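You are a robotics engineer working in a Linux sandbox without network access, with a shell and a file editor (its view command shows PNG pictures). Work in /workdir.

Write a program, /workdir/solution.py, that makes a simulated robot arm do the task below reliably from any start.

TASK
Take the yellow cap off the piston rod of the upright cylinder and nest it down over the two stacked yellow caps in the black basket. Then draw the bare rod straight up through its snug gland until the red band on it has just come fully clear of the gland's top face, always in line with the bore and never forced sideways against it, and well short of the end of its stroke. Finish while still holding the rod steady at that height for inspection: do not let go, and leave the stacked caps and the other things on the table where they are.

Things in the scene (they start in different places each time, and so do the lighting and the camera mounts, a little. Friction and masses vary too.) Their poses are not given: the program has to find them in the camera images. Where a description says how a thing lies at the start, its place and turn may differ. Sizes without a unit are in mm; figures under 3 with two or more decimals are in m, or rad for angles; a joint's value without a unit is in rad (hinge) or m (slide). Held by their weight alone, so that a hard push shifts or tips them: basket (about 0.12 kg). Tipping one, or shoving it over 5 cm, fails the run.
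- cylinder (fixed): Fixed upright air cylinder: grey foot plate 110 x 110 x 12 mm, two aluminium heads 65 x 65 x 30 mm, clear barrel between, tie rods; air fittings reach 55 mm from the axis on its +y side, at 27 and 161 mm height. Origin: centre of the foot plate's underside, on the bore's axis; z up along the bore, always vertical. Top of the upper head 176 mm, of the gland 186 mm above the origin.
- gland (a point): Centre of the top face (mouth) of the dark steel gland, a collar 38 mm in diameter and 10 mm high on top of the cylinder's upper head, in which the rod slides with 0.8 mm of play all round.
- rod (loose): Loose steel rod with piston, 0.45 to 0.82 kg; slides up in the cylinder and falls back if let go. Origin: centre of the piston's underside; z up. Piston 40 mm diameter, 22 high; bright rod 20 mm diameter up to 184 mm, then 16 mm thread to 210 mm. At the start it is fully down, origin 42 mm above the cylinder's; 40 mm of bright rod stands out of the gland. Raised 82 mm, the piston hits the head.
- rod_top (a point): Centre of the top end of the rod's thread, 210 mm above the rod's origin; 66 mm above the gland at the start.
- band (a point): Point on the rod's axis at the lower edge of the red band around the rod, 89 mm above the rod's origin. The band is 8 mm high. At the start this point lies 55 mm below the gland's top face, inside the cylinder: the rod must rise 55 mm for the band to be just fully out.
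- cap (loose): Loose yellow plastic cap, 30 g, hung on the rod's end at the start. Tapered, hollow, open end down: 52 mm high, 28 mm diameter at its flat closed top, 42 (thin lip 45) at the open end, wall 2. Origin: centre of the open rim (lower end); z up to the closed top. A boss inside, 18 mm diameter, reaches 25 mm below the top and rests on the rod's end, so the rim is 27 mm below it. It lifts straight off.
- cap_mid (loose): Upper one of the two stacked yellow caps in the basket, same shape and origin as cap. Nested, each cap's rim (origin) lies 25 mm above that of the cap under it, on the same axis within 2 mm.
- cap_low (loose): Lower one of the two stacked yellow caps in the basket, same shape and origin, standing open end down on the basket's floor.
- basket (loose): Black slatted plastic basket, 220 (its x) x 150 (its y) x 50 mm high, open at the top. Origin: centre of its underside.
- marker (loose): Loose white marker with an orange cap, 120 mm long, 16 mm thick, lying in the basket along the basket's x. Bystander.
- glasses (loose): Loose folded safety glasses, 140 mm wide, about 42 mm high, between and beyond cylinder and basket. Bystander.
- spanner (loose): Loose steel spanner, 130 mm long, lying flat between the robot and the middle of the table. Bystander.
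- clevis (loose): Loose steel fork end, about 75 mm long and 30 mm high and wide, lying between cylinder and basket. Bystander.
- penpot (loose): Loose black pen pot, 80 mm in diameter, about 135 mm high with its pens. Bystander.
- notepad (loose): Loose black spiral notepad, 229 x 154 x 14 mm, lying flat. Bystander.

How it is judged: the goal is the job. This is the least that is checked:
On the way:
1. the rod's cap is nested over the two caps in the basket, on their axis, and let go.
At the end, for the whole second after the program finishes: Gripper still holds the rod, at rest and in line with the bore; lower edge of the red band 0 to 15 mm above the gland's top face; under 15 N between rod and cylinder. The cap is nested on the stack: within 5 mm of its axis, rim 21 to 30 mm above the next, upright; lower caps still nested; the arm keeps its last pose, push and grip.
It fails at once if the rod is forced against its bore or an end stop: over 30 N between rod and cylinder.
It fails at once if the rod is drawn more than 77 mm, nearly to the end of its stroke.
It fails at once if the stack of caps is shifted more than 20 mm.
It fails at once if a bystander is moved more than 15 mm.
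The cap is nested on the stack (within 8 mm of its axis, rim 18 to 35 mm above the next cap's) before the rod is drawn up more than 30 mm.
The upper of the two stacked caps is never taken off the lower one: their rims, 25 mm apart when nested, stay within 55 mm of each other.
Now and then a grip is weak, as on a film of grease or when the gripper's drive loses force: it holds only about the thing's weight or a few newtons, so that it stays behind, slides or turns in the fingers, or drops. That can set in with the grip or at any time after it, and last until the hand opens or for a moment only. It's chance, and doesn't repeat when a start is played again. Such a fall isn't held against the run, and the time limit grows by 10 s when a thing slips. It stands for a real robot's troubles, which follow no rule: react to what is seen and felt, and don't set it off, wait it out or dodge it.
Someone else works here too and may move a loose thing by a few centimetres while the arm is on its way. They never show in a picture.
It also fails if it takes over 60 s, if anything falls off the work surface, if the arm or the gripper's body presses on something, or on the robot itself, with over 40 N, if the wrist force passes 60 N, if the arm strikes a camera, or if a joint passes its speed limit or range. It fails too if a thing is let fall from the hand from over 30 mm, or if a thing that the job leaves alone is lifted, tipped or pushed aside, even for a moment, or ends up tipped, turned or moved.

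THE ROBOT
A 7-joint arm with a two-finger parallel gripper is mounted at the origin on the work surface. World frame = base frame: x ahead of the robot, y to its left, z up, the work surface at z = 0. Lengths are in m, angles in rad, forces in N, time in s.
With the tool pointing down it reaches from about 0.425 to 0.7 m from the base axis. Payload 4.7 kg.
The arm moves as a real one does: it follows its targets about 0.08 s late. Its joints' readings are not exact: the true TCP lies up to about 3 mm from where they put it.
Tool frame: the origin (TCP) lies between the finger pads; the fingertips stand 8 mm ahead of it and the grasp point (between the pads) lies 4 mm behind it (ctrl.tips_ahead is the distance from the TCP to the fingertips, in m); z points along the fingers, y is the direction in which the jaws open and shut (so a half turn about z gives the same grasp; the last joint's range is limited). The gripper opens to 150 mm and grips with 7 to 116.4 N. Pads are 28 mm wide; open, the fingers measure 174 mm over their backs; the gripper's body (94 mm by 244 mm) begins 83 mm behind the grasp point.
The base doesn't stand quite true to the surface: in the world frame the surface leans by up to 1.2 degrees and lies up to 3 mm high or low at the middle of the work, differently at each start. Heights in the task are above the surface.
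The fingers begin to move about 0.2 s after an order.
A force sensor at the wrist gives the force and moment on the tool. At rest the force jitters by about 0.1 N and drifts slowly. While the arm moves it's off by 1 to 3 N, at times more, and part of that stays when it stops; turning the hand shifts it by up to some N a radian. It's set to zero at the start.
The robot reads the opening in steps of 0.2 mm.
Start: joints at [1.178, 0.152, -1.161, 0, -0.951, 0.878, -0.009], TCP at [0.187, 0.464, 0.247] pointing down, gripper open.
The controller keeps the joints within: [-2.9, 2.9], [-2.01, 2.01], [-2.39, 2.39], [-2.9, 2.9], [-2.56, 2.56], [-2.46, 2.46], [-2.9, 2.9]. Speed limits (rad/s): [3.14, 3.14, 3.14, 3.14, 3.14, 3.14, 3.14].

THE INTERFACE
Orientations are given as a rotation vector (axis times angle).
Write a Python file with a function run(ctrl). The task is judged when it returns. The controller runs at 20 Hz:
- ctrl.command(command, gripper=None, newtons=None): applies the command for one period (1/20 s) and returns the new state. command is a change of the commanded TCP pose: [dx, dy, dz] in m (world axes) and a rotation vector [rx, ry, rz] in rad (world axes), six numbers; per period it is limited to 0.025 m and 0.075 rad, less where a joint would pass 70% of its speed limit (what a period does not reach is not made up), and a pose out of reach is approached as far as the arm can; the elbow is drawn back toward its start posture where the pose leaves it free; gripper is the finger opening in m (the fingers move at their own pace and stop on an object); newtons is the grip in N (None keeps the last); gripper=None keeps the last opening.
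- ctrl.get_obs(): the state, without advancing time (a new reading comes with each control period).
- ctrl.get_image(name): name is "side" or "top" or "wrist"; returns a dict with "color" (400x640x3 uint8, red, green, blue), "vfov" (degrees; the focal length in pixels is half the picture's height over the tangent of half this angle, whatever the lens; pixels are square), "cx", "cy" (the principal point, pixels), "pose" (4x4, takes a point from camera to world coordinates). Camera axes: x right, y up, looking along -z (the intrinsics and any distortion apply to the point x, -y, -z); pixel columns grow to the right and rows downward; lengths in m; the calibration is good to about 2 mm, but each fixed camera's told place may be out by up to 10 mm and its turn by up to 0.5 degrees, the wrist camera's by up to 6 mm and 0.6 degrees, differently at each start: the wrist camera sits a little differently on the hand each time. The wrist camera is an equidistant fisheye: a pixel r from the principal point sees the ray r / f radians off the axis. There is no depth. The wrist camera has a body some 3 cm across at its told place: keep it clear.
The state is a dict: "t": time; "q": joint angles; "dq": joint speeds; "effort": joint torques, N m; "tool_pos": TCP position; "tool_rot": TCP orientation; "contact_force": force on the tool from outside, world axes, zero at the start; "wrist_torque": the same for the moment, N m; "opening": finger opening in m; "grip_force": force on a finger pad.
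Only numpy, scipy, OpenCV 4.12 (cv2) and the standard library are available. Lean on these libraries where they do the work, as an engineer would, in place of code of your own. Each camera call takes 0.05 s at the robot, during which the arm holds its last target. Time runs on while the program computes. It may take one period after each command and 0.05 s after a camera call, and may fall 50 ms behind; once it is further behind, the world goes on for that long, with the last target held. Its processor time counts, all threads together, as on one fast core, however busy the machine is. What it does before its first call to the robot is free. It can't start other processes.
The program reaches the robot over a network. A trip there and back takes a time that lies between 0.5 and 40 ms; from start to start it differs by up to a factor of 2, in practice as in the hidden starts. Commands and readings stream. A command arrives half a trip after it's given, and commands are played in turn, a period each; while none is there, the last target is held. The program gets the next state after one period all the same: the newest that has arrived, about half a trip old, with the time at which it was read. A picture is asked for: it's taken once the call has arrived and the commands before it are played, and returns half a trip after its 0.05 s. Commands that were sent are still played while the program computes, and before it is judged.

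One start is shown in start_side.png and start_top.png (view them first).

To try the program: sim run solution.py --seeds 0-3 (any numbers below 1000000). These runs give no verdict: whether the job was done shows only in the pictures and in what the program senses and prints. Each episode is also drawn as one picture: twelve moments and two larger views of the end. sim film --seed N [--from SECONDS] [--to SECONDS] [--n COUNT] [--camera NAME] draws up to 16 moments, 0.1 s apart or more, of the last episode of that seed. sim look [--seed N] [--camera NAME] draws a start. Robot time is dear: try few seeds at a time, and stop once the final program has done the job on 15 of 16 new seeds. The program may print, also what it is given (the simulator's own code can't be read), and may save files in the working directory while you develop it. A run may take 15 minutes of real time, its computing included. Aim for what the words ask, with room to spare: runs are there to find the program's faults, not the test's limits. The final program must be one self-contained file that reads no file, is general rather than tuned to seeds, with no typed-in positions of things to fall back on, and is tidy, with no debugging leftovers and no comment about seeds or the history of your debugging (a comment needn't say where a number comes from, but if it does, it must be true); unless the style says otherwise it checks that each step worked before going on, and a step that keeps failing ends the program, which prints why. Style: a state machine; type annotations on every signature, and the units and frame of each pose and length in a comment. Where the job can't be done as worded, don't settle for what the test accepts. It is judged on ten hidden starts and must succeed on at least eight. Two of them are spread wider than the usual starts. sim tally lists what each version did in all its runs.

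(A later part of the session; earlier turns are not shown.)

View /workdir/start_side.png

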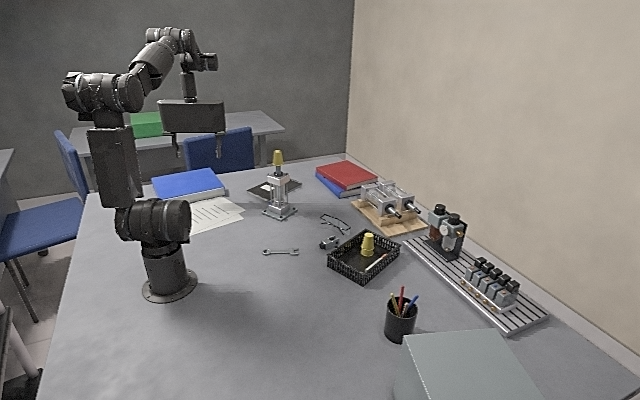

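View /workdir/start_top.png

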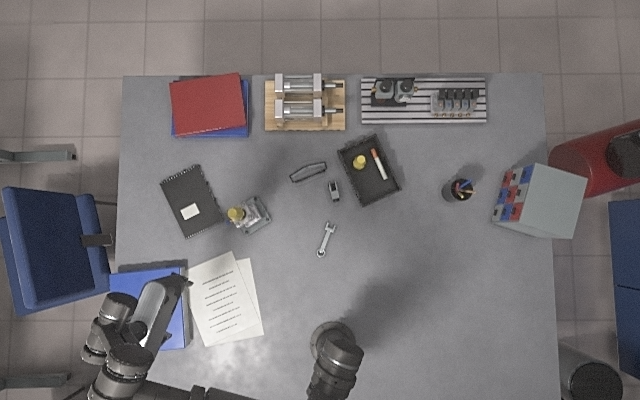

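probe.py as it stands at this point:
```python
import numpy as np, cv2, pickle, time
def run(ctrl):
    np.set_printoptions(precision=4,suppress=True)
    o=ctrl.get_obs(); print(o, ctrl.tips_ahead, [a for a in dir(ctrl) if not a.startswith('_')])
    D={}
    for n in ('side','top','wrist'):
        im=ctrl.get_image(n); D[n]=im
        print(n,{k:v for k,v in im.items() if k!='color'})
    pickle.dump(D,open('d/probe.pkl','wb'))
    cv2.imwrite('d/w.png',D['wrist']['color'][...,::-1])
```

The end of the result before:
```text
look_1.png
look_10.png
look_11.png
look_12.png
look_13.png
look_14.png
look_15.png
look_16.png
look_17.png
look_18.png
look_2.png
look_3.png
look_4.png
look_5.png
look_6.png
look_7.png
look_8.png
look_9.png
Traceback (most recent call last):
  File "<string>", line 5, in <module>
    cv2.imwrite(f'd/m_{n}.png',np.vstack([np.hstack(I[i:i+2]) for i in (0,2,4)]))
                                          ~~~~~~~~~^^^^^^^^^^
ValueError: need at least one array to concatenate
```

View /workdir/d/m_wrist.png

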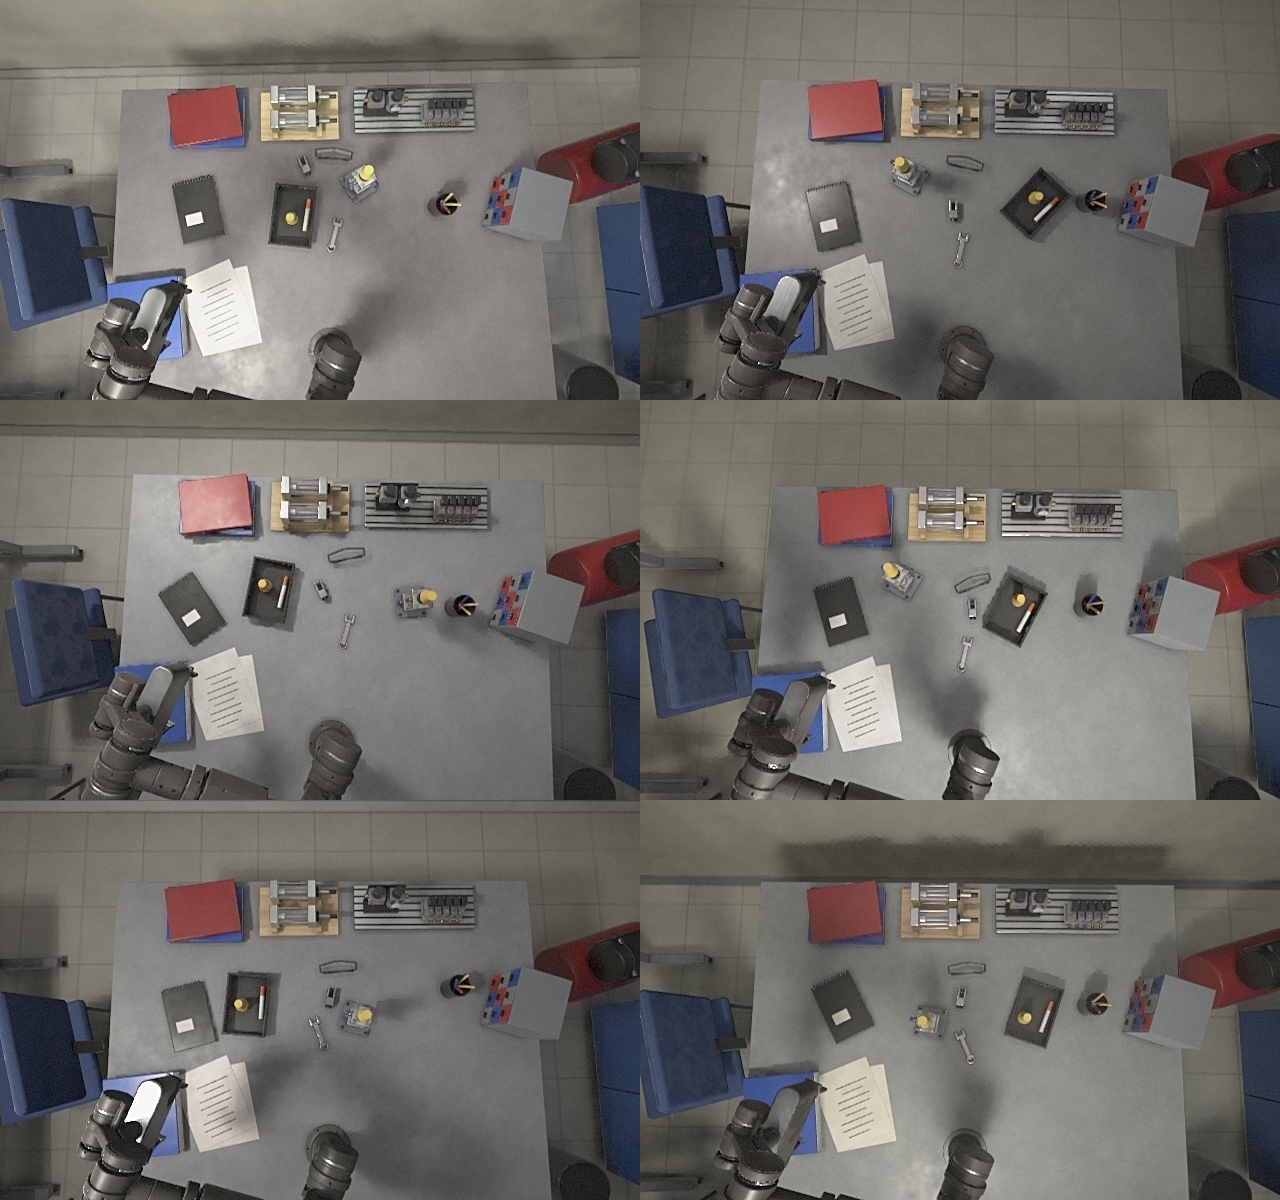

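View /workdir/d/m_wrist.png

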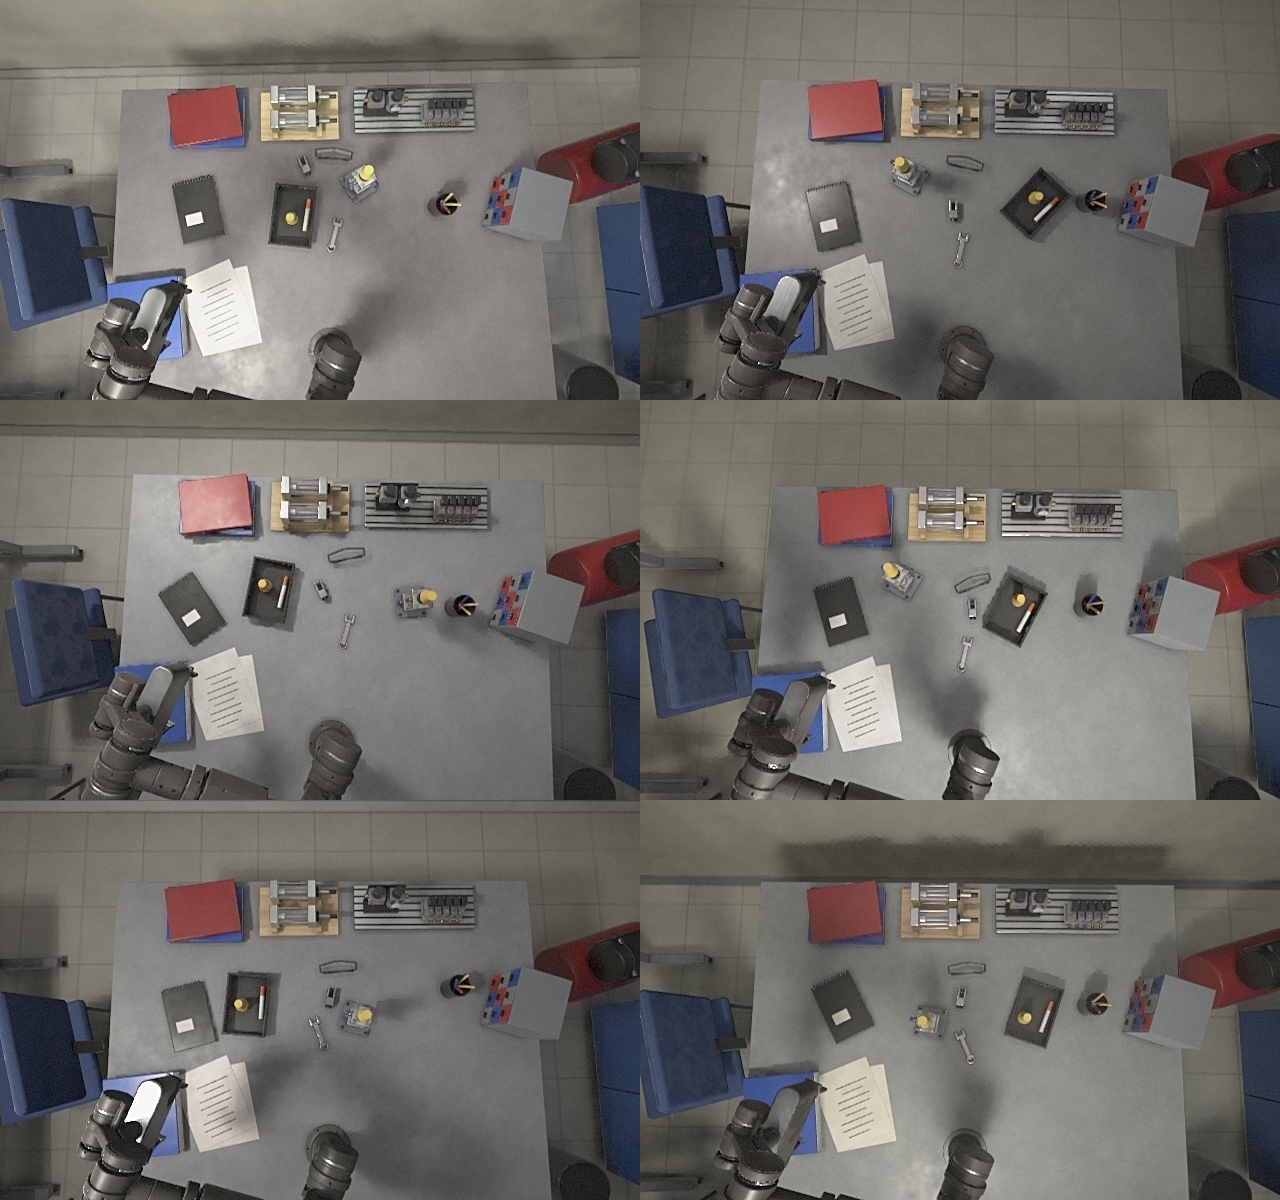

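```bash
cd /workdir; python3 -c "
import cv2,numpy as np
I=[cv2.imread(f'pics/look_{i}.png') for i in (7,9,11,13,15,17,8,10,12,14)]
cv2.imwrite(f'd/m.png',np.vstack([np.hstack(I[i:i+2]) for i in (0,2,4,6,8)]))
for im in I[:6]:
  h=cv2.cvtColor(im,cv2.COLOR_BGR2HSV)
  m=cv2.inRange(h,(18,90,60),(36,255,255))
  k,l,s,c=cv2.connectedComponentsWithStats(m)
  print([(c[j].round().tolist(),int(s[j,4]),np.median(h[l==j],0).tolist()) for j in range(1,k) if s[j,4]>15])
"
```

View /workdir/d/m.png

```text
[([358.0, 193.0], 158, [26.0, 123.0, 84.5]), ([393.0, 213.0], 128, [19.0, 101.0, 70.0]), ([293.0, 220.0], 108, [26.0, 126.0, 73.0])]
[([313.0, 153.0], 91, [21.0, 128.0, 134.0]), ([357.0, 274.0], 267, [22.0, 133.0, 124.0])]
[([300.0, 203.0], 124, [21.0, 125.0, 99.5]), ([364.0, 225.0], 221, [21.0, 126.0, 101.0]), ([385.0, 310.0], 21, [20.0, 106.0, 83.0])]
[([316.0, 151.0], 114, [22.0, 112.0, 153.0]), ([349.0, 259.0], 219, [22.0, 118.0, 159.0])]
[([285.0, 203.0], 121, [21.0, 128.0, 127.0]), ([316.0, 206.0], 153, [22.0, 126.0, 125.0]), ([423.0, 309.0], 24, [18.0, 110.5, 80.0])]
[([288.0, 173.0], 116, [23.0, 127.5, 109.0]), ([332.0, 275.0], 234, [23.0, 133.0, 101.0]), ([397.0, 312.0], 25, [21.0, 103.0, 85.0])]
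```

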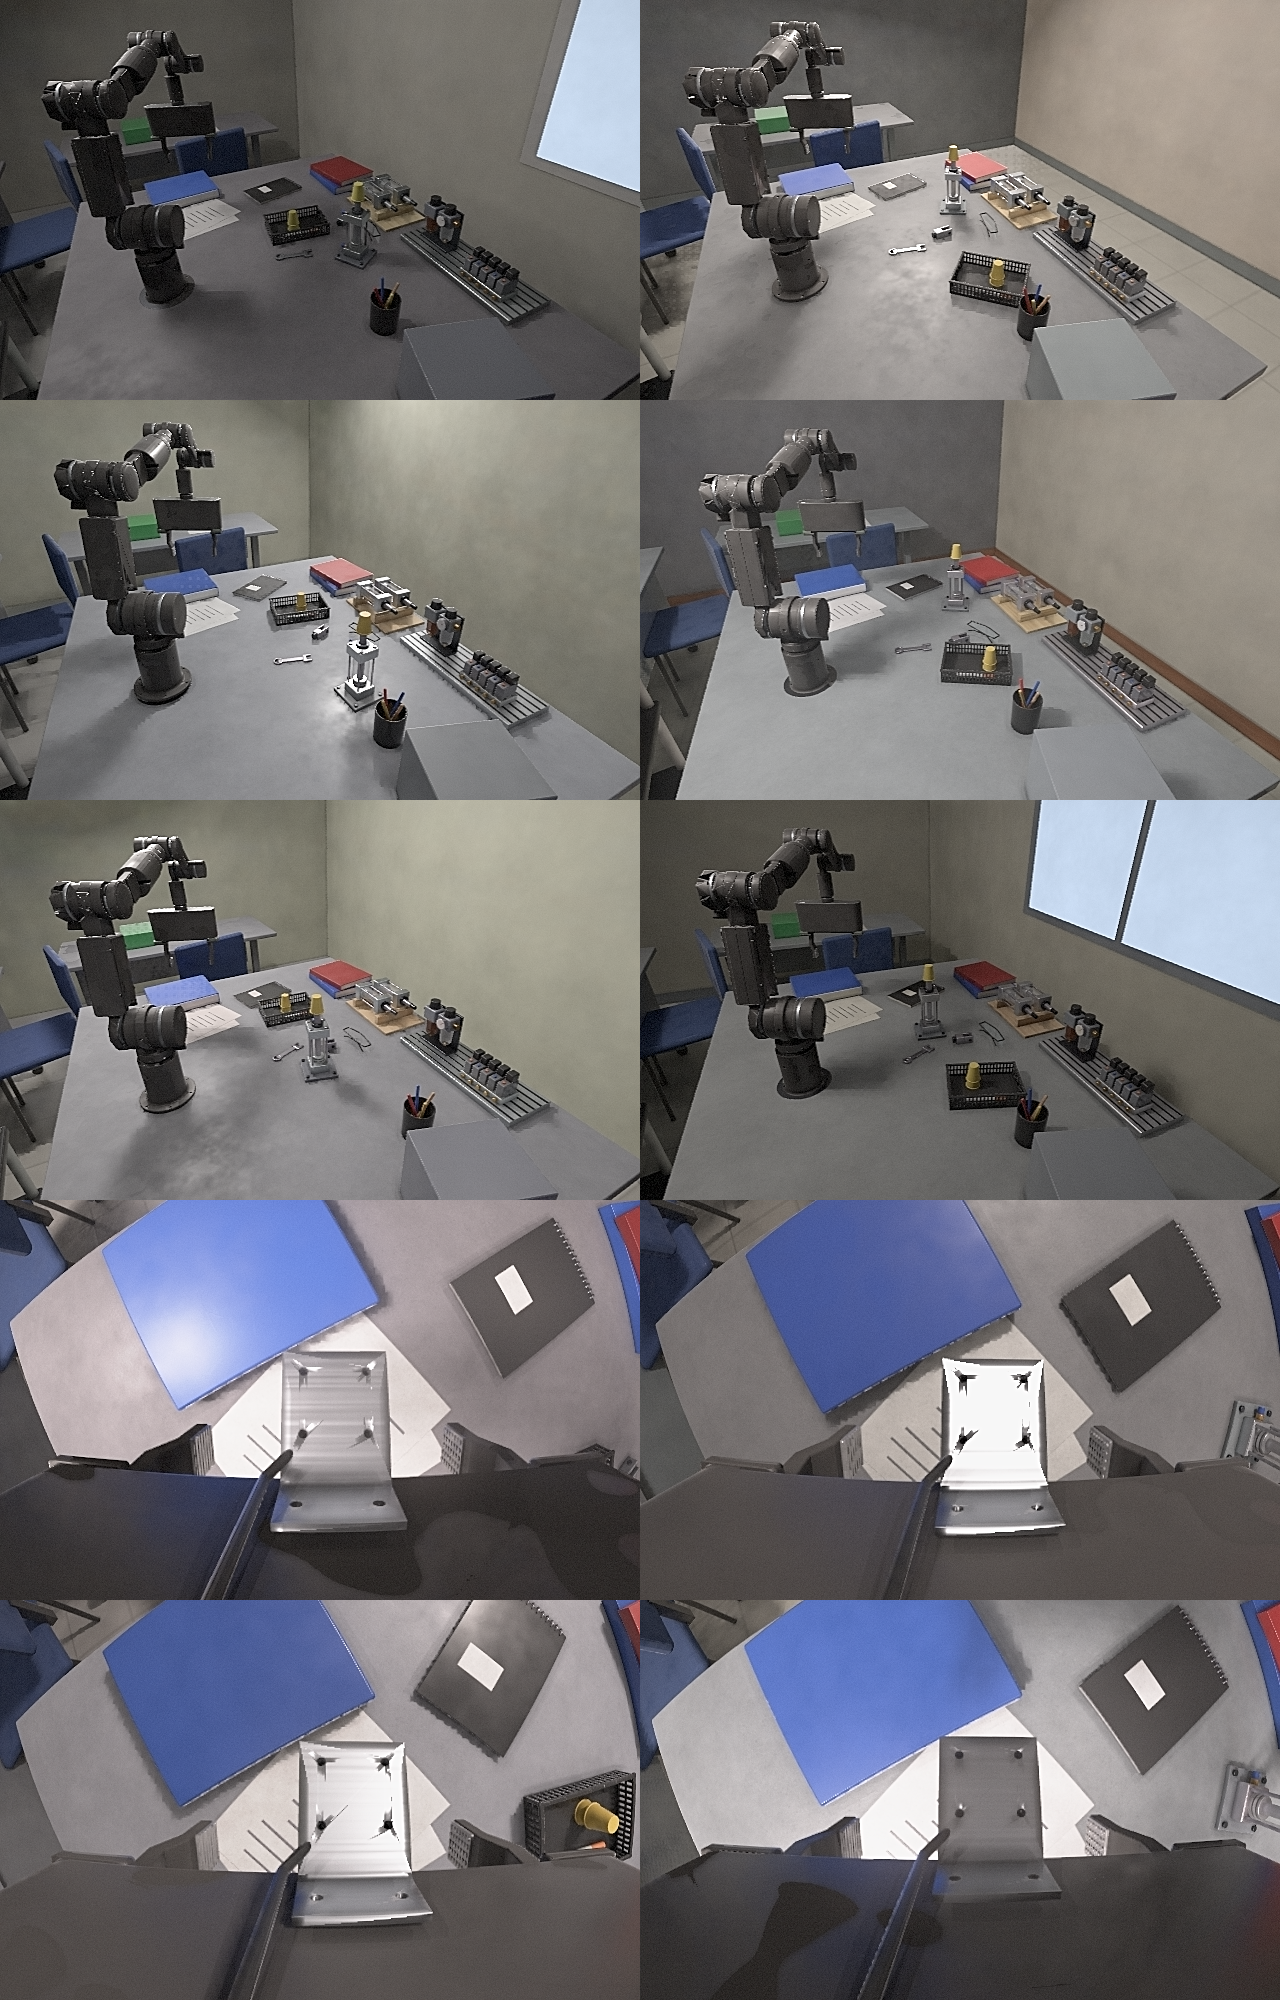

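```bash
cd /workdir; cat > probe.py <<'E'
import numpy as np, cv2, pickle, time
from scipy.spatial.transform import Rotation as Ro
def down(yaw):  # camera side of the hand (-x) toward yaw
    c,s=np.cos(yaw),np.sin(yaw)
    return Ro.from_matrix(np.array([[-c,-s,0],[-s,c,0],[0,0,-1.]]))
def run(ctrl):
    np.set_printoptions(precision=4,suppress=True)
    D={'im':[],'log':[]}
    def snap(tag,ns=('wrist',)):
        for n in ns: D['im'].append((tag,n,ctrl.get_image(n),ctrl.get_obs()))
    def cmd(v,g=None,n=None):
        o=ctrl.command(v,g,n); D['log'].append((np.array(v),o)); return o
    def move(p,R,v=0.4):
        for k in range(2):
            o=ctrl.get_obs(); d=np.r_[p-o['tool_pos'],(R*Ro.from_rotvec(o['tool_rot']).inv()).as_rotvec()]
            L=np.linalg.norm(d[:3]);A=np.linalg.norm(d[3:])
            n=int(max(L/v*1.57,A/1.3*1.57,np.sqrt(5*L/2.0))*20)+1
            s=(1-np.cos(np.linspace(0,np.pi,n+1)))/2
            for ds in np.diff(s): cmd(d*ds)
            for i in range(6): o=cmd(np.zeros(6))
            print(round(o['t'],2),k,(p-o['tool_pos'])*1e3,(R*Ro.from_rotvec(o['tool_rot']).inv()).as_rotvec(),o['contact_force'].round(2),o['q'].round(2) if k else '')
    snap('start',('top','side'))
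    im=D['im'][0][2]
    h=cv2.cvtColor(im['color'],cv2.COLOR_RGB2HSV); m=cv2.inRange(h,(18,100,70),(36,255,255))
    k,l,s,c=cv2.connectedComponentsWithStats(m); idx=np.argsort(-s[1:,4])[:2]+1
    def back(uv,z):
        f=200/np.tan(np.radians(im['vfov'])/2); d=im['pose'][:3,:3]@[(uv[0]-im['cx'])/f,-(uv[1]-im['cy'])/f,-1]; o=im['pose'][:3,3]
        return o+d*(z-o[2])/d[2]
    sd=D['im'][1][2]; ms=cv2.inRange(cv2.cvtColor(sd['color'],cv2.COLOR_RGB2HSV),(18,100,50),(36,255,255))
    def sc(p):
        f=200/np.tan(np.radians(sd['vfov'])/2); q=sd['pose'][:3,:3].T@(p-sd['pose'][:3,3]); u=int(sd['cx']+f*q[0]/-q[2]);v=int(sd['cy']-f*q[1]/-q[2])
        return ms[v-8:v+9,u-8:u+9].mean()
    a,b=max([idx,idx[::-1]],key=lambda ab:sc(back(c[ab[0]],.25))+sc(back(c[ab[1]],.04)))
    cap=back(c[a],.25); st=back(c[b],.04); print(cap,st)
    o=ctrl.get_obs(); move(np.r_[o['tool_pos'][:2],.33],Ro.from_rotvec(o['tool_rot']))
    for tag,P,z,yaws in (('cap',cap,.315,(1.57,0.5,-.5,-1.57)),('stack',st,.16,(-1.57,0,1.57))):
        az=np.arctan2(P[1],P[0])
        for i,y in enumerate(yaws):
            R=down(az+y); p=np.r_[P[:2],z]+R.apply([.095,0,0])
            if i==0: move(np.r_[p[:2],.33],R)
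            if tag=='stack': p[2]=.31
            move(p,R); snap(tag)
    pickle.dump(D,open('d/probe_%d.pkl'%int(cap[0]*1e3),'wb'))
E
sim run probe.py --seeds 1-2; ls d pics
```

```text
seed 1: ran (21.87 s)
  peaks (forces smoothed over 0.04 s; joint_speed as a share of its limit): {'wrist_N': 3.93, 'joint_speed': 0.47}
  printed:
    [ 0.5965 -0.1033  0.25  ] [0.4728 0.1454 0.04  ]
    0.95 0 [-3.62   -1.6059 -4.0107] [-0.0115  0.0075  0.0035] [-0.12  0.34  0.47] 
    1.4 1 [-3.7072  0.1524 -1.2436] [-0.0029  0.0045  0.0061] [ 0.32  0.31 -0.32] [ 1.18  0.2  -0.91  0.   -0.97  1.07 -0.01]
    4.75 0 [2.7706 1.9344 1.4715] [ 0.0017 -0.0018 -0.001 ] [0.18 0.59 0.14] 
    5.15 1 [-0.0599 -2.1635 -0.1389] [ 0.0012 -0.0034 -0.0024] [0.03 0.23 0.39] [-0.33  0.54 -0.52 -0.   -0.76  1.31 -1.73]
    5.65 0 [-1.971   0.8116 -0.2705] [0.0026 0.0037 0.001 ] [-0.06  0.36 -0.15] 
    6.05 1 [0.8488 0.004  0.3008] [-0.0017  0.0002  0.0004] [0.02 0.27 0.09] [-0.34  0.52 -0.59  0.   -0.77  1.26 -1.73]
    7.74 0 [ 0.432   0.0577 -0.7925] [-0.0015  0.0017  0.0057] [-0.56 -0.3   0.61] 
    8.09 1 [ 0.2252 -1.4222  0.056 ] [ 0.0002 -0.0004 -0.0063] [-0.78  0.    0.11] [-0.26  0.24 -0.91 -0.   -0.91  1.08 -0.6 ]
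    9.72 0 [-0.5694  1.2705  0.7266] [ 0.0015 -0.0011  0.0006] [-0.51  0.11 -0.  ] 
    10.12 1 [0.4334 2.8893 0.6292] [ 0.0012 -0.003   0.0049] [-1.15 -0.16  0.17] [-0.1   0.25 -0.9  -0.   -0.92  1.07  0.58]
    11.81 0 [-0.3087 -3.6764 -2.3999] [-0.0003  0.0044 -0.0054] [-1.24  1.17 -0.2 ] 
    12.26 1 [-1.3318 -0.3765 -1.0772] [ 0.0025  0.0032 -0.0007] [-0.96  1.69  0.26] [-0.02  0.52 -0.58 -0.   -0.77  1.26  1.72]
    13.84 0 [ 1.6402 -0.3977  1.8528] [ 0.0034 -0.0034 -0.0054] [-1.21  1.38 -0.49] 
    14.24 1 [0.4304 2.1157 1.8489] [ 0.0008 -0.0043  0.0061] [-1.34  0.94  0.34] [ 0.47  0.2  -0.93  0.   -0.94  1.08  1.75]
    14.79 0 [-1.9379 -0.7587 -3.1917] [-0.0048  0.0064  0.0019] [-0.83  0.62  0.08] 
    15.19 1 [ 1.2554 -0.8725  0.3856] [-0.0005 -0.0015 -0.0025] [-1.58  1.15 -0.63] [ 0.48  0.18 -0.98  0.   -0.94  1.03  1.75]
    17.48 0 [-0.2132 -0.3428  0.7028] [ 0.0005  0.0012 -0.0022] [-0.43  0.21 -0.11] 
    17.83 1 [0.023  1.0218 0.8402] [ 0.0009 -0.0002  0.0021] [-0.74  0.45 -0.  ] [ 0.29 -0.09 -1.25 -0.   -1.07  0.92 -0.01]
    20.12 0 [ 0.4552  0.3932 -0.7568] [ 0.001  -0.0018  0.0009] [-0.2   0.8  -0.07] 
    20.47 1 [-0.3071 -0.3869 -0.9499] [-0.0008 -0.0002 -0.0003] [ 0.2   0.4  -0.24] [ 0.1   0.19 -0.97  0.   -0.96  1.02 -1.77]
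seed 2: ran (21.94 s)
  peaks (forces smoothed over 0.04 s; joint_speed as a share of its limit): {'wrist_N': 3.32, 'joint_speed': 0.47}
  printed:
    [0.632 0.206 0.25 ] [ 0.5576 -0.2539  0.04  ]
    0.94 0 [-1.4179 -0.6006 -4.0626] [-0.007   0.0057  0.0001] [-0.36 -0.11  0.54] 
    1.39 1 [-1.282   0.3105 -1.1403] [-0.0004  0.0035  0.0012] [ 0.2   0.07 -0.36] [ 1.18  0.2  -0.91  0.   -0.96  1.07 -0.01]
    4.04 0 [ 0.8116 -0.2188  3.8859] [ 0.0029 -0.0049 -0.0042] [ 1.14 -0.52 -0.87] 
    4.44 1 [-0.7575 -0.3902 -4.1845] [0.0008 0.009  0.002 ] [0.09 0.06 0.6 ] [ 0.17  0.78 -0.23 -0.   -0.52  1.6  -1.72]
    4.99 0 [1.3711 0.69   0.6194] [ 0.0004 -0.0049  0.0017] [-0.25 -0.   -0.19] 
    5.39 1 [0.0388 0.7121 1.1062] [-0.0005 -0.0014  0.0007] [-0.23  0.14 -0.01] [ 0.16  0.74 -0.32  0.   -0.54  1.53 -1.72]
    7.08 0 [-0.1061 -0.4068 -0.8115] [-0.0012  0.0019  0.0048] [ 0.19 -0.07 -0.11] 
    7.42 1 [0.8483 0.0837 1.5367] [ 0.0027 -0.0032 -0.0044] [-0.17 -0.38 -0.26] [ 0.23  0.41 -0.74 -0.   -0.77  1.22 -0.59]
    9.06 0 [-0.9961  0.3469 -0.4312] [ 0.0023  0.0011 -0.0002] [-0.08 -0.43  0.14] 
    9.46 1 [-0.5173 -0.4997  0.1079] [ 0.0002  0.0004 -0.0006] [-0.07 -0.34  0.33] [ 0.39  0.42 -0.72 -0.   -0.8   1.2   0.57]
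    11.14 0 [-0.8803  0.3887 -0.4845] [-0.0025  0.0038  0.0017] [-0.49 -0.   -0.39] 
    11.54 1 [ 0.4944 -0.8856 -1.7161] [-0.0013  0.0011 -0.0009] [-0.42 -0.17  0.01] [ 0.45  0.75 -0.3   0.   -0.57  1.52  1.71]
    13.78 0 [ 0.2719 -1.4404  1.5115] [-0.0009 -0.0043 -0.0037] [-0.16 -0.02  0.16] 
    14.18 1 [0.1814 0.2441 0.5269] [-0.0001 -0.0021 -0.0004] [-0.22  0.11  0.2 ] [-0.28  0.56 -0.52 -0.   -0.71  1.36  1.72]
    14.72 0 [-0.4223  2.4108 -1.2644] [0.0015 0.0032 0.004 ] [-0.38  0.2   0.26] 
    15.12 1 [1.3352 1.7405 0.7787] [ 0.0001 -0.0016  0.0038] [-0.56  0.2   0.27] [-0.28  0.53 -0.59 -0.   -0.73  1.29  1.72]
    17.41 0 [-0.0774 -2.2436 -0.7806] [ 0.0002 -0.0009 -0.0084] [-0.37  0.28 -0.3 ] 
    17.81 1 [0.3531 0.3664 0.4379] [-0.0006  0.      0.0047] [-0.    0.68  0.04] [-0.44  0.22 -0.95  0.   -0.91  1.06 -0.01]
    20.14 0 [-0.699   0.0574  0.909 ] [-0.0026 -0.0013  0.0002] [ 0.06  0.14 -0.22] 
    20.54 1 [-1.2013  0.4171 -1.4218] [ 0.0003  0.0032 -0.0001] [ 0.   -0.07 -0.54] [-0.59  0.54 -0.57  0.   -0.76  1.27 -1.73]
seed 1 drawn, picture: /workdir/pics/film_3_1.png
seed 2 drawn, picture: /workdir/pics/film_3_2.png
2 run
d:
m.png
m_side.png
m_wrist.png
probe.pkl
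probe_596.pkl
probe_632.pkl
side_1.png
side_2.png
side_3.png
side_4.png
side_5.png
side_6.png
top_1.png
top_2.png
top_3.png
top_4.png
top_5.png
top_6.png
w.png
wrist_1.png
wrist_2.png
wrist_3.png
wrist_4.png
wrist_5.png
wrist_6.png

pics:
film_3_1.png
film_3_2.png
look_1.png
look_10.png
look_11.png
look_12.png
look_13.png
look_14.png
look_15.png
look_16.png
look_17.png
look_18.png
look_2.png
look_3.png
look_4.png
look_5.png
look_6.png
look_7.png
look_8.png
look_9.png
```

```bash
cd /workdir; python3 -c "import matplotlib; print(matplotlib.__version__)"; cat > an.py <<'E'
import pickle,numpy as np,cv2
from scipy.spatial.transform import Rotation as Ro
np.set_printoptions(precision=2,suppress=True,linewidth=200)
D=pickle.load(open('d/probe_596.pkl','rb'))
p=D['im'][0][3]['tool_pos'].copy();R=Ro.from_rotvec(D['im'][0][3]['tool_rot'])
for v,o in D['log'][:200]:
    p+=v[:3];R=Ro.from_rotvec(v[3:])*R
    if np.linalg.norm(v[:3])<.003:print(round(o['t'],2),v[:3]*1e3,(o['tool_pos']-p)*1e3,(Ro.from_rotvec(o['tool_rot'])*R.inv()).as_rotvec()*1e3,o['contact_force'])
I=[]
for f in ('596','632'):
  D=pickle.load(open(f'd/probe_{f}.pkl','rb'))
  for tag,n,im,o in D['im'][2:]:
    T=np.eye(4);T[:3,:3]=Ro.from_rotvec(o['tool_rot']).as_matrix();T[:3,3]=o['tool_pos']
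    X=np.linalg.inv(T)@im['pose'];print(X[:3,3]*1e3,Ro.from_matrix(X[:3,:3]).as_rotvec()*1e3)
    I.append(cv2.resize(im['color'][:200,220:440,::-1],None,fx=1.6,fy=1.6))
  I.append(I[-1]*0)
cv2.imwrite('d/m.png',np.vstack([np.hstack(I[i:i+4]) for i in range(0,16,4)]))
E
python3 an.py
```

View /workdir/d/m.png

```text
0.2 [0.   0.   2.14] [ 0.05  0.03 -2.07] [ 0.13 -0.08 -0.06] [-0.01  0.02 -0.1 ]
0.65 [0.   0.   2.14] [ 1.57  3.52 -4.27] [16.07 -6.9   0.7 ] [0.14 0.5  0.92]
0.7 [0. 0. 0.] [1.56 3.48 2.06] [16.67 -7.18  0.77] [0.25 0.25 1.49]
0.75 [0. 0. 0.] [1.44 3.17 4.58] [15.88 -6.8   0.77] [-0.51  0.74  1.05]
0.8 [0. 0. 0.] [1.59 2.57 4.36] [13.45 -5.87  0.06] [-0.3  -0.06  0.36]
0.85 [0. 0. 0.] [2.19 2.07 3.69] [11.31 -5.87 -1.09] [-0.54  0.08 -0.92]
0.9 [0. 0. 0.] [2.99 1.87 3.89] [11.48 -6.83 -2.36] [-0.01  0.52 -0.  ]
0.95 [0. 0. 0.] [3.59 1.66 4.05] [11.56 -7.49 -3.4 ] [-0.12  0.34  0.47]
1.0 [-0.9 -0.4 -1. ] [4.91 1.79 4.77] [13.66 -9.43 -5.1 ] [-0.22  0.07  0.1 ]
1.05 [-1.81 -0.8  -2.01] [7.01 2.55 6.86] [ 19.58 -13.45  -7.35] [0.   0.11 0.23]
1.1 [-0.9 -0.4 -1. ] [7.76 2.85 8.01] [ 22.09 -15.12  -8.54] [-0.91  0.02  1.11]
1.15 [0. 0. 0.] [7.67 2.45 7.2 ] [ 19.43 -14.08  -9.03] [-0.67 -0.29 -0.56]
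1.2 [0. 0. 0.] [7.64 2.38 6.41] [ 17.63 -13.34  -9.29] [-0.04  0.53 -0.87]
1.25 [0. 0. 0.] [7.61 2.41 6.49] [ 17.63 -13.32  -9.29] [-0.19  0.35  0.18]
1.3 [0. 0. 0.] [7.62 2.29 6.66] [ 17.68 -13.4   -9.46] [-0.06  0.24  1.26]
1.35 [0. 0. 0.] [7.38 1.86 6.05] [ 16.02 -12.66  -9.36] [-0.47 -0.14  0.52]
1.4 [0. 0. 0.] [7.3  1.5  5.29] [ 14.41 -12.05  -9.51] [ 0.32  0.31 -0.32]
1.45 [ 0.26 -0.44 -0.  ] [6.9  1.74 4.99] [ 13.72 -11.73  -9.58] [-0.    0.37 -0.08]
1.5 [ 0.78 -1.31 -0.  ] [6.07 2.87 4.67] [ 13.04 -11.48 -10.03] [-0.06  0.07  0.37]
1.55 [ 1.31 -2.18 -0.  ] [4.59 4.66 3.89] [ 11.39 -10.79 -10.65] [0.07 0.73 0.83]
4.35 [ 1.31 -2.18 -0.  ] [-2.46  1.39  1.24] [ 16.52  -1.99 -15.12] [ 0.36 -0.77  0.33]
4.4 [ 0.78 -1.31 -0.  ] [-0.95 -0.01  1.56] [ 16.32  -2.56 -14.69] [-0.09 -0.41  0.76]
4.45 [ 0.26 -0.44 -0.  ] [ 0.88 -0.96  2.05] [ 15.98  -3.68 -13.19] [ 0.12 -0.41  0.34]
4.5 [0. 0. 0.] [ 2.4  -1.44  2.5 ] [ 15.69  -4.64 -11.69] [0.57 0.29 0.52]
4.55 [0. 0. 0.] [ 3.18 -1.57  2.87] [ 15.54  -5.24 -11.08] [0.79 0.51 0.13]
4.6 [0. 0. 0.] [ 3.42 -1.8   3.25] [ 15.32  -5.67 -11.28] [0.22 0.08 0.17]
4.65 [0. 0. 0.] [ 3.72 -1.68  3.6 ] [ 15.08  -6.29 -10.92] [ 0.09 -0.6   0.32]
4.7 [0. 0. 0.] [ 4.16 -1.04  3.77] [14.99 -6.73 -9.69] [ 0.14 -0.1  -0.29]
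4.75 [0. 0. 0.] [ 4.53 -0.43  3.82] [14.93 -6.89 -8.57] [0.18 0.59 0.14]
4.8 [1.39 0.97 0.74] [ 3.48 -0.9   3.18] [13.97 -6.28 -7.12] [0.07 0.42 0.15]
4.85 [1.39 0.97 0.74] [ 2.3  -1.27  2.72] [13.34 -4.69 -6.58] [0.19 0.04 0.19]
4.9 [0. 0. 0.] [ 2.42 -0.2   3.22] [14.21 -2.2  -7.16] [-0.32  0.09  0.06]
4.95 [0. 0. 0.] [2.77 0.97 3.58] [14.86 -0.44 -6.94] [-0.37 -0.02 -0.04]
5.0 [0. 0. 0.] [3.4  1.62 3.64] [14.72 -0.8  -6.34] [-0.39  0.01  0.28]
5.05 [0. 0. 0.] [3.98 1.93 3.73] [14.37 -1.83 -5.88] [-0.22  0.43 -0.05]
5.1 [0. 0. 0.] [4.32 1.94 3.88] [14.07 -2.69 -5.86] [-0.01  0.75 -0.12]
5.15 [0. 0. 0.] [4.59 1.73 3.96] [13.78 -3.47 -6.18] [0.03 0.23 0.39]
5.2 [-0.01 -0.32 -2.22] [4.84 1.87 6.21] [13.41 -3.62 -6.06] [-0.13  0.42  0.05]
5.35 [-0.01 -0.32 -2.22] [ 7.51  2.38 12.8 ] [10.3  -6.92 -4.57] [ 0.16 -0.8   1.24]
5.4 [0. 0. 0.] [7.91 1.81 6.91] [10.76 -5.6  -5.23] [ 0.13 -0.53 -2.23]
5.45 [0. 0. 0.] [7.47 1.39 3.37] [11.46 -3.54 -6.1 ] [ 0.33  0.16 -2.53]
5.5 [0. 0. 0.] [7.13 0.95 2.79] [11.29 -3.87 -6.92] [-0.06 -0.16 -0.9 ]
5.55 [0. 0. 0.] [7.03 0.71 3.52] [10.61 -5.81 -7.33] [0.43 0.01 0.48]
5.6 [0. 0. 0.] [6.78 0.72 4.12] [10.44 -6.85 -7.28] [-0.48 -0.    0.2 ]
5.65 [0. 0. 0.] [6.56 0.92 4.23] [11.21 -7.19 -7.07] [-0.06  0.36 -0.15]
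5.7 [-0.99  0.41 -0.14] [7.31 0.64 4.31] [10.48 -8.97 -7.49] [-0.18  0.3  -0.18]
5.75 [-0.99  0.41 -0.14] [7.92 0.33 4.32] [  9.85 -10.45  -7.88] [ 0.48  0.82 -0.08]
5.8 [0. 0. 0.] [6.99 0.63 4.15] [11.11 -8.95 -7.61] [ 0.09  0.27 -0.15]
5.85 [0. 0. 0.] [6.22 0.83 4.11] [12.06 -7.88 -7.48] [-0.44  0.37 -0.15]
5.9 [0. 0. 0.] [6.01 0.85 4.11] [12.36 -7.81 -7.47] [-0.14  0.33  0.05]
5.95 [0. 0. 0.] [5.87 0.9  4.07] [12.6  -7.65 -7.44] [-0.32  0.41 -0.17]
6.0 [0. 0. 0.] [5.78 0.9  3.99] [12.76 -7.46 -7.46] [-0.5  -0.01  0.13]
6.05 [0. 0. 0.] [5.71 0.92 3.93] [12.88 -7.32 -7.48] [0.02 0.27 0.09]
6.19 [-0.26  0.23  0.  ] [5.86 0.75 3.82] [13.1  -7.09 -3.52] [-0.04  0.31 -0.09]
6.24 [-0.79  0.68  0.  ] [6.56 0.12 3.77] [13.16 -7.06  8.15] [0.13 0.35 0.23]
6.29 [-1.31  1.13  0.01] [ 7.31 -0.82  3.66] [13.35 -6.55 21.41] [ 0.8   0.02 -0.22]
6.34 [-1.8   1.56  0.01] [ 8.14 -2.02  3.59] [13.39 -6.52 34.78] [-0.24  0.13 -0.68]
7.29 [-1.8   1.56  0.01] [ 8.78 -4.08  5.03] [  2.44 -16.16  40.55] [-0.8  -1.3  -0.42]
7.34 [-1.31  1.13  0.01] [ 7.83 -3.22  5.08] [  2.07 -16.26  26.65] [-1.95 -0.1   0.14]
7.39 [-0.79  0.68  0.  ] [ 6.83 -2.3   5.13] [  1.8  -16.34  12.06] [-1.41 -0.53 -0.15]
7.44 [-0.26  0.23  0.  ] [ 5.79 -1.37  5.15] [  1.65 -16.35  -3.04] [-1.15  0.7   0.69]
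7.49 [0. 0. 0.] [ 5.02 -0.67  5.18] [  1.54 -16.41 -13.37] [-1.06  0.    0.54]
7.54 [0. 0. 0.] [ 4.9  -0.25  5.05] [  1.47 -16.59 -16.29] [-1.23  0.05  0.34]
7.59 [0. 0. 0.] [5.06 0.04 4.75] [  1.48 -16.59 -16.02] [-0.63 -0.1  -0.27]
7.64 [0. 0. 0.] [5.09 0.33 4.66] [  1.51 -16.52 -15.47] [-0.82 -0.15 -0.15]
7.69 [0. 0. 0.] [5.16 0.62 4.79] [  1.4  -16.85 -14.82] [-0.67 -0.29  0.3 ]
7.74 [0. 0. 0.] [5.18 0.91 4.62] [  1.49 -16.58 -13.16] [-0.56 -0.3   0.61]
7.79 [ 0.43  0.06 -0.79] [4.71 1.12 5.33] [  3.1  -18.07 -17.48] [-0.8  -0.29  0.21]
7.84 [0. 0. 0.] [4.81 1.41 5.44] [  2.96 -18.31 -14.6 ] [-1.22 -0.07  0.6 ]
7.89 [0. 0. 0.] [5.07 2.24 5.35] [  3.11 -18.34 -10.36] [-0.42  0.34 -0.19]
7.94 [0. 0. 0.] [5.15 2.85 5.27] [  3.14 -18.12  -7.94] [-0.16  0.62  0.3 ]
7.99 [0. 0. 0.] [5.11 2.84 5.33] [  2.14 -17.96  -6.95] [-0.47  0.17  0.59]
8.04 [0. 0. 0.] [5.05 2.62 5.18] [  1.62 -17.49  -6.72] [-0.92  0.01  0.43]
8.09 [0. 0. 0.] [4.96 2.33 4.57] [  1.43 -16.23  -6.82] [-0.78  0.    0.11]
8.22 [0.06 0.35 0.  ] [4.89 1.72 3.51] [  1.4  -14.12  -2.61] [-0.79  0.09  0.1 ]
8.28 [0.19 1.04 0.01] [4.7  0.61 3.22] [  1.31 -13.57   9.13] [-0.96  0.1   0.04]
8.32 [0.31 1.72 0.02] [ 4.36 -1.09  2.99] [  1.19 -13.09  25.64] [-0.89  0.14  0.01]
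8.38 [0.42 2.37 0.02] [ 3.93 -3.32  2.87] [  0.62 -12.77  44.07] [-1.12 -1.33  0.83]
9.28 [0.42 2.37 0.02] [ 3.31 -4.26  1.33] [-11.87  -4.36  57.02] [-1.27  1.09  0.36]
9.32 [0.31 1.72 0.02] [ 3.59 -2.2   1.05] [-12.13  -3.72  44.57] [-1.3   0.44 -0.02]
9.38 [0.19 1.04 0.01] [3.91 0.22 1.09] [-12.4   -3.63  31.89] [-1.99 -0.4  -0.23]
9.43 [0.06 0.35 0.  ] [4.36 3.07 1.18] [-12.58  -3.87  19.38] [-1.19  0.99  0.01]
9.47 [0. 0. 0.] [4.7  5.97 1.2 ] [-12.34  -3.91  11.16] [-1.31  2.61 -0.51]
9.53 [0. 0. 0.] [4.93 5.87 1.45] [-12.68  -4.46   5.04] [-1.55  1.78 -0.39]
9.57 [0. 0. 0.] [5.12 4.29 1.92] [-13.    -5.51   0.03] [-1.06  0.68  0.71]
9.62 [0. 0. 0.] [5.31 2.96 2.41] [-13.08  -6.61  -3.14] [-1.28 -0.22  0.56]
9.68 [0. 0. 0.] [5.48 1.83 2.8 ] [-13.12  -7.51  -5.46] [-0.74  0.62 -0.11]
9.72 [0. 0. 0.] [5.51 0.89 3.08] [-13.19  -7.96  -7.26] [-0.51  0.11 -0.  ]
9.78 [-0.28  0.64  0.36] [ 5.58 -0.47  2.86] [-13.95  -7.12  -8.99] [-1.71  0.27  0.41]
9.82 [-0.28  0.64  0.36] [ 5.81 -1.65  2.62] [-14.71  -6.69 -10.36] [-0.93  0.52  0.37]
9.88 [0. 0. 0.] [ 5.55 -1.96  2.6 ] [-14.66  -6.18 -11.57] [-1.24  0.41  0.3 ]
9.93 [0. 0. 0.] [ 5.34 -2.1   2.47] [-14.61  -5.53 -12.14] [-1.48  0.49 -0.26]
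9.97 [0. 0. 0.] [ 5.25 -2.07  2.49] [-14.58  -5.39 -12.21] [-1.34  0.68 -0.24]
10.03 [0. 0. 0.] [ 5.21 -2.06  2.52] [-14.58  -5.37 -12.22] [-1.28  0.53 -0.05]
10.07 [0. 0. 0.] [ 5.12 -2.07  2.42] [-14.54  -5.02 -12.29] [-1.06  0.38 -0.13]
10.12 [0. 0. 0.] [ 5.08 -2.    2.45] [-14.4   -4.97 -12.21] [-1.15 -0.16  0.17]
10.26 [0.33 0.13 0.  ] [ 4.95 -0.95  2.76] [-13.    -5.6   -6.63] [-0.92  0.5   0.4 ]
10.31 [0.99 0.4  0.01] [ 4.12 -0.93  2.92] [-12.89  -5.92   4.42] [-0.68  0.11 -0.11]
10.36 [1.63 0.66 0.01] [ 2.78 -1.08  3.3 ] [-12.9   -6.55  18.82] [-0.9   0.13 -0.39]
10.41 [2.25 0.91 0.01] [ 1.36 -1.28  4.52] [-13.23  -8.85  34.92] [-2.25  0.05 -0.21]
[ -65.1     6.1  -193.39] [ 2113.49 -2111.31  -220.  ]
[ -64.98    6.25 -193.75] [ 2114.05 -2111.61  -219.36]
[ -65.27    5.8  -193.3 ] [ 2114.43 -2110.86  -220.03]
[ -64.78    6.09 -193.89] [ 2112.18 -2111.41  -218.82]
[ -64.85    6.24 -193.34] [ 2112.38 -2111.17  -220.21]
[ -65.12    6.14 -193.4 ] [ 2113.41 -2111.57  -219.61]
[ -65.08    6.15 -193.35] [ 2113.37 -2111.2   -219.79]
[ -65.05    6.13 -193.37] [ 2113.58 -2111.21  -219.9 ]
[ -64.96    6.23 -193.07] [ 2113.06 -2110.68  -219.74]
[ -65.18    6.06 -193.43] [ 2113.91 -2111.34  -219.62]
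[ -65.09    6.07 -193.69] [ 2112.92 -2111.01  -219.06]
[ -65.43    6.2  -193.29] [ 2114.01 -2110.75  -219.78]
[ -64.96    6.14 -193.74] [ 2113.67 -2111.83  -219.17]
[ -65.08    5.98 -192.83] [ 2112.95 -2111.05  -218.42]
Traceback (most recent call last):
  File "<string>", line 1, in <module>
    import matplotlib; print(matplotlib.__version__)
    ^^^^^^^^^^^^^^^^^
ModuleNotFoundError: No module named 'matplotlib'
```

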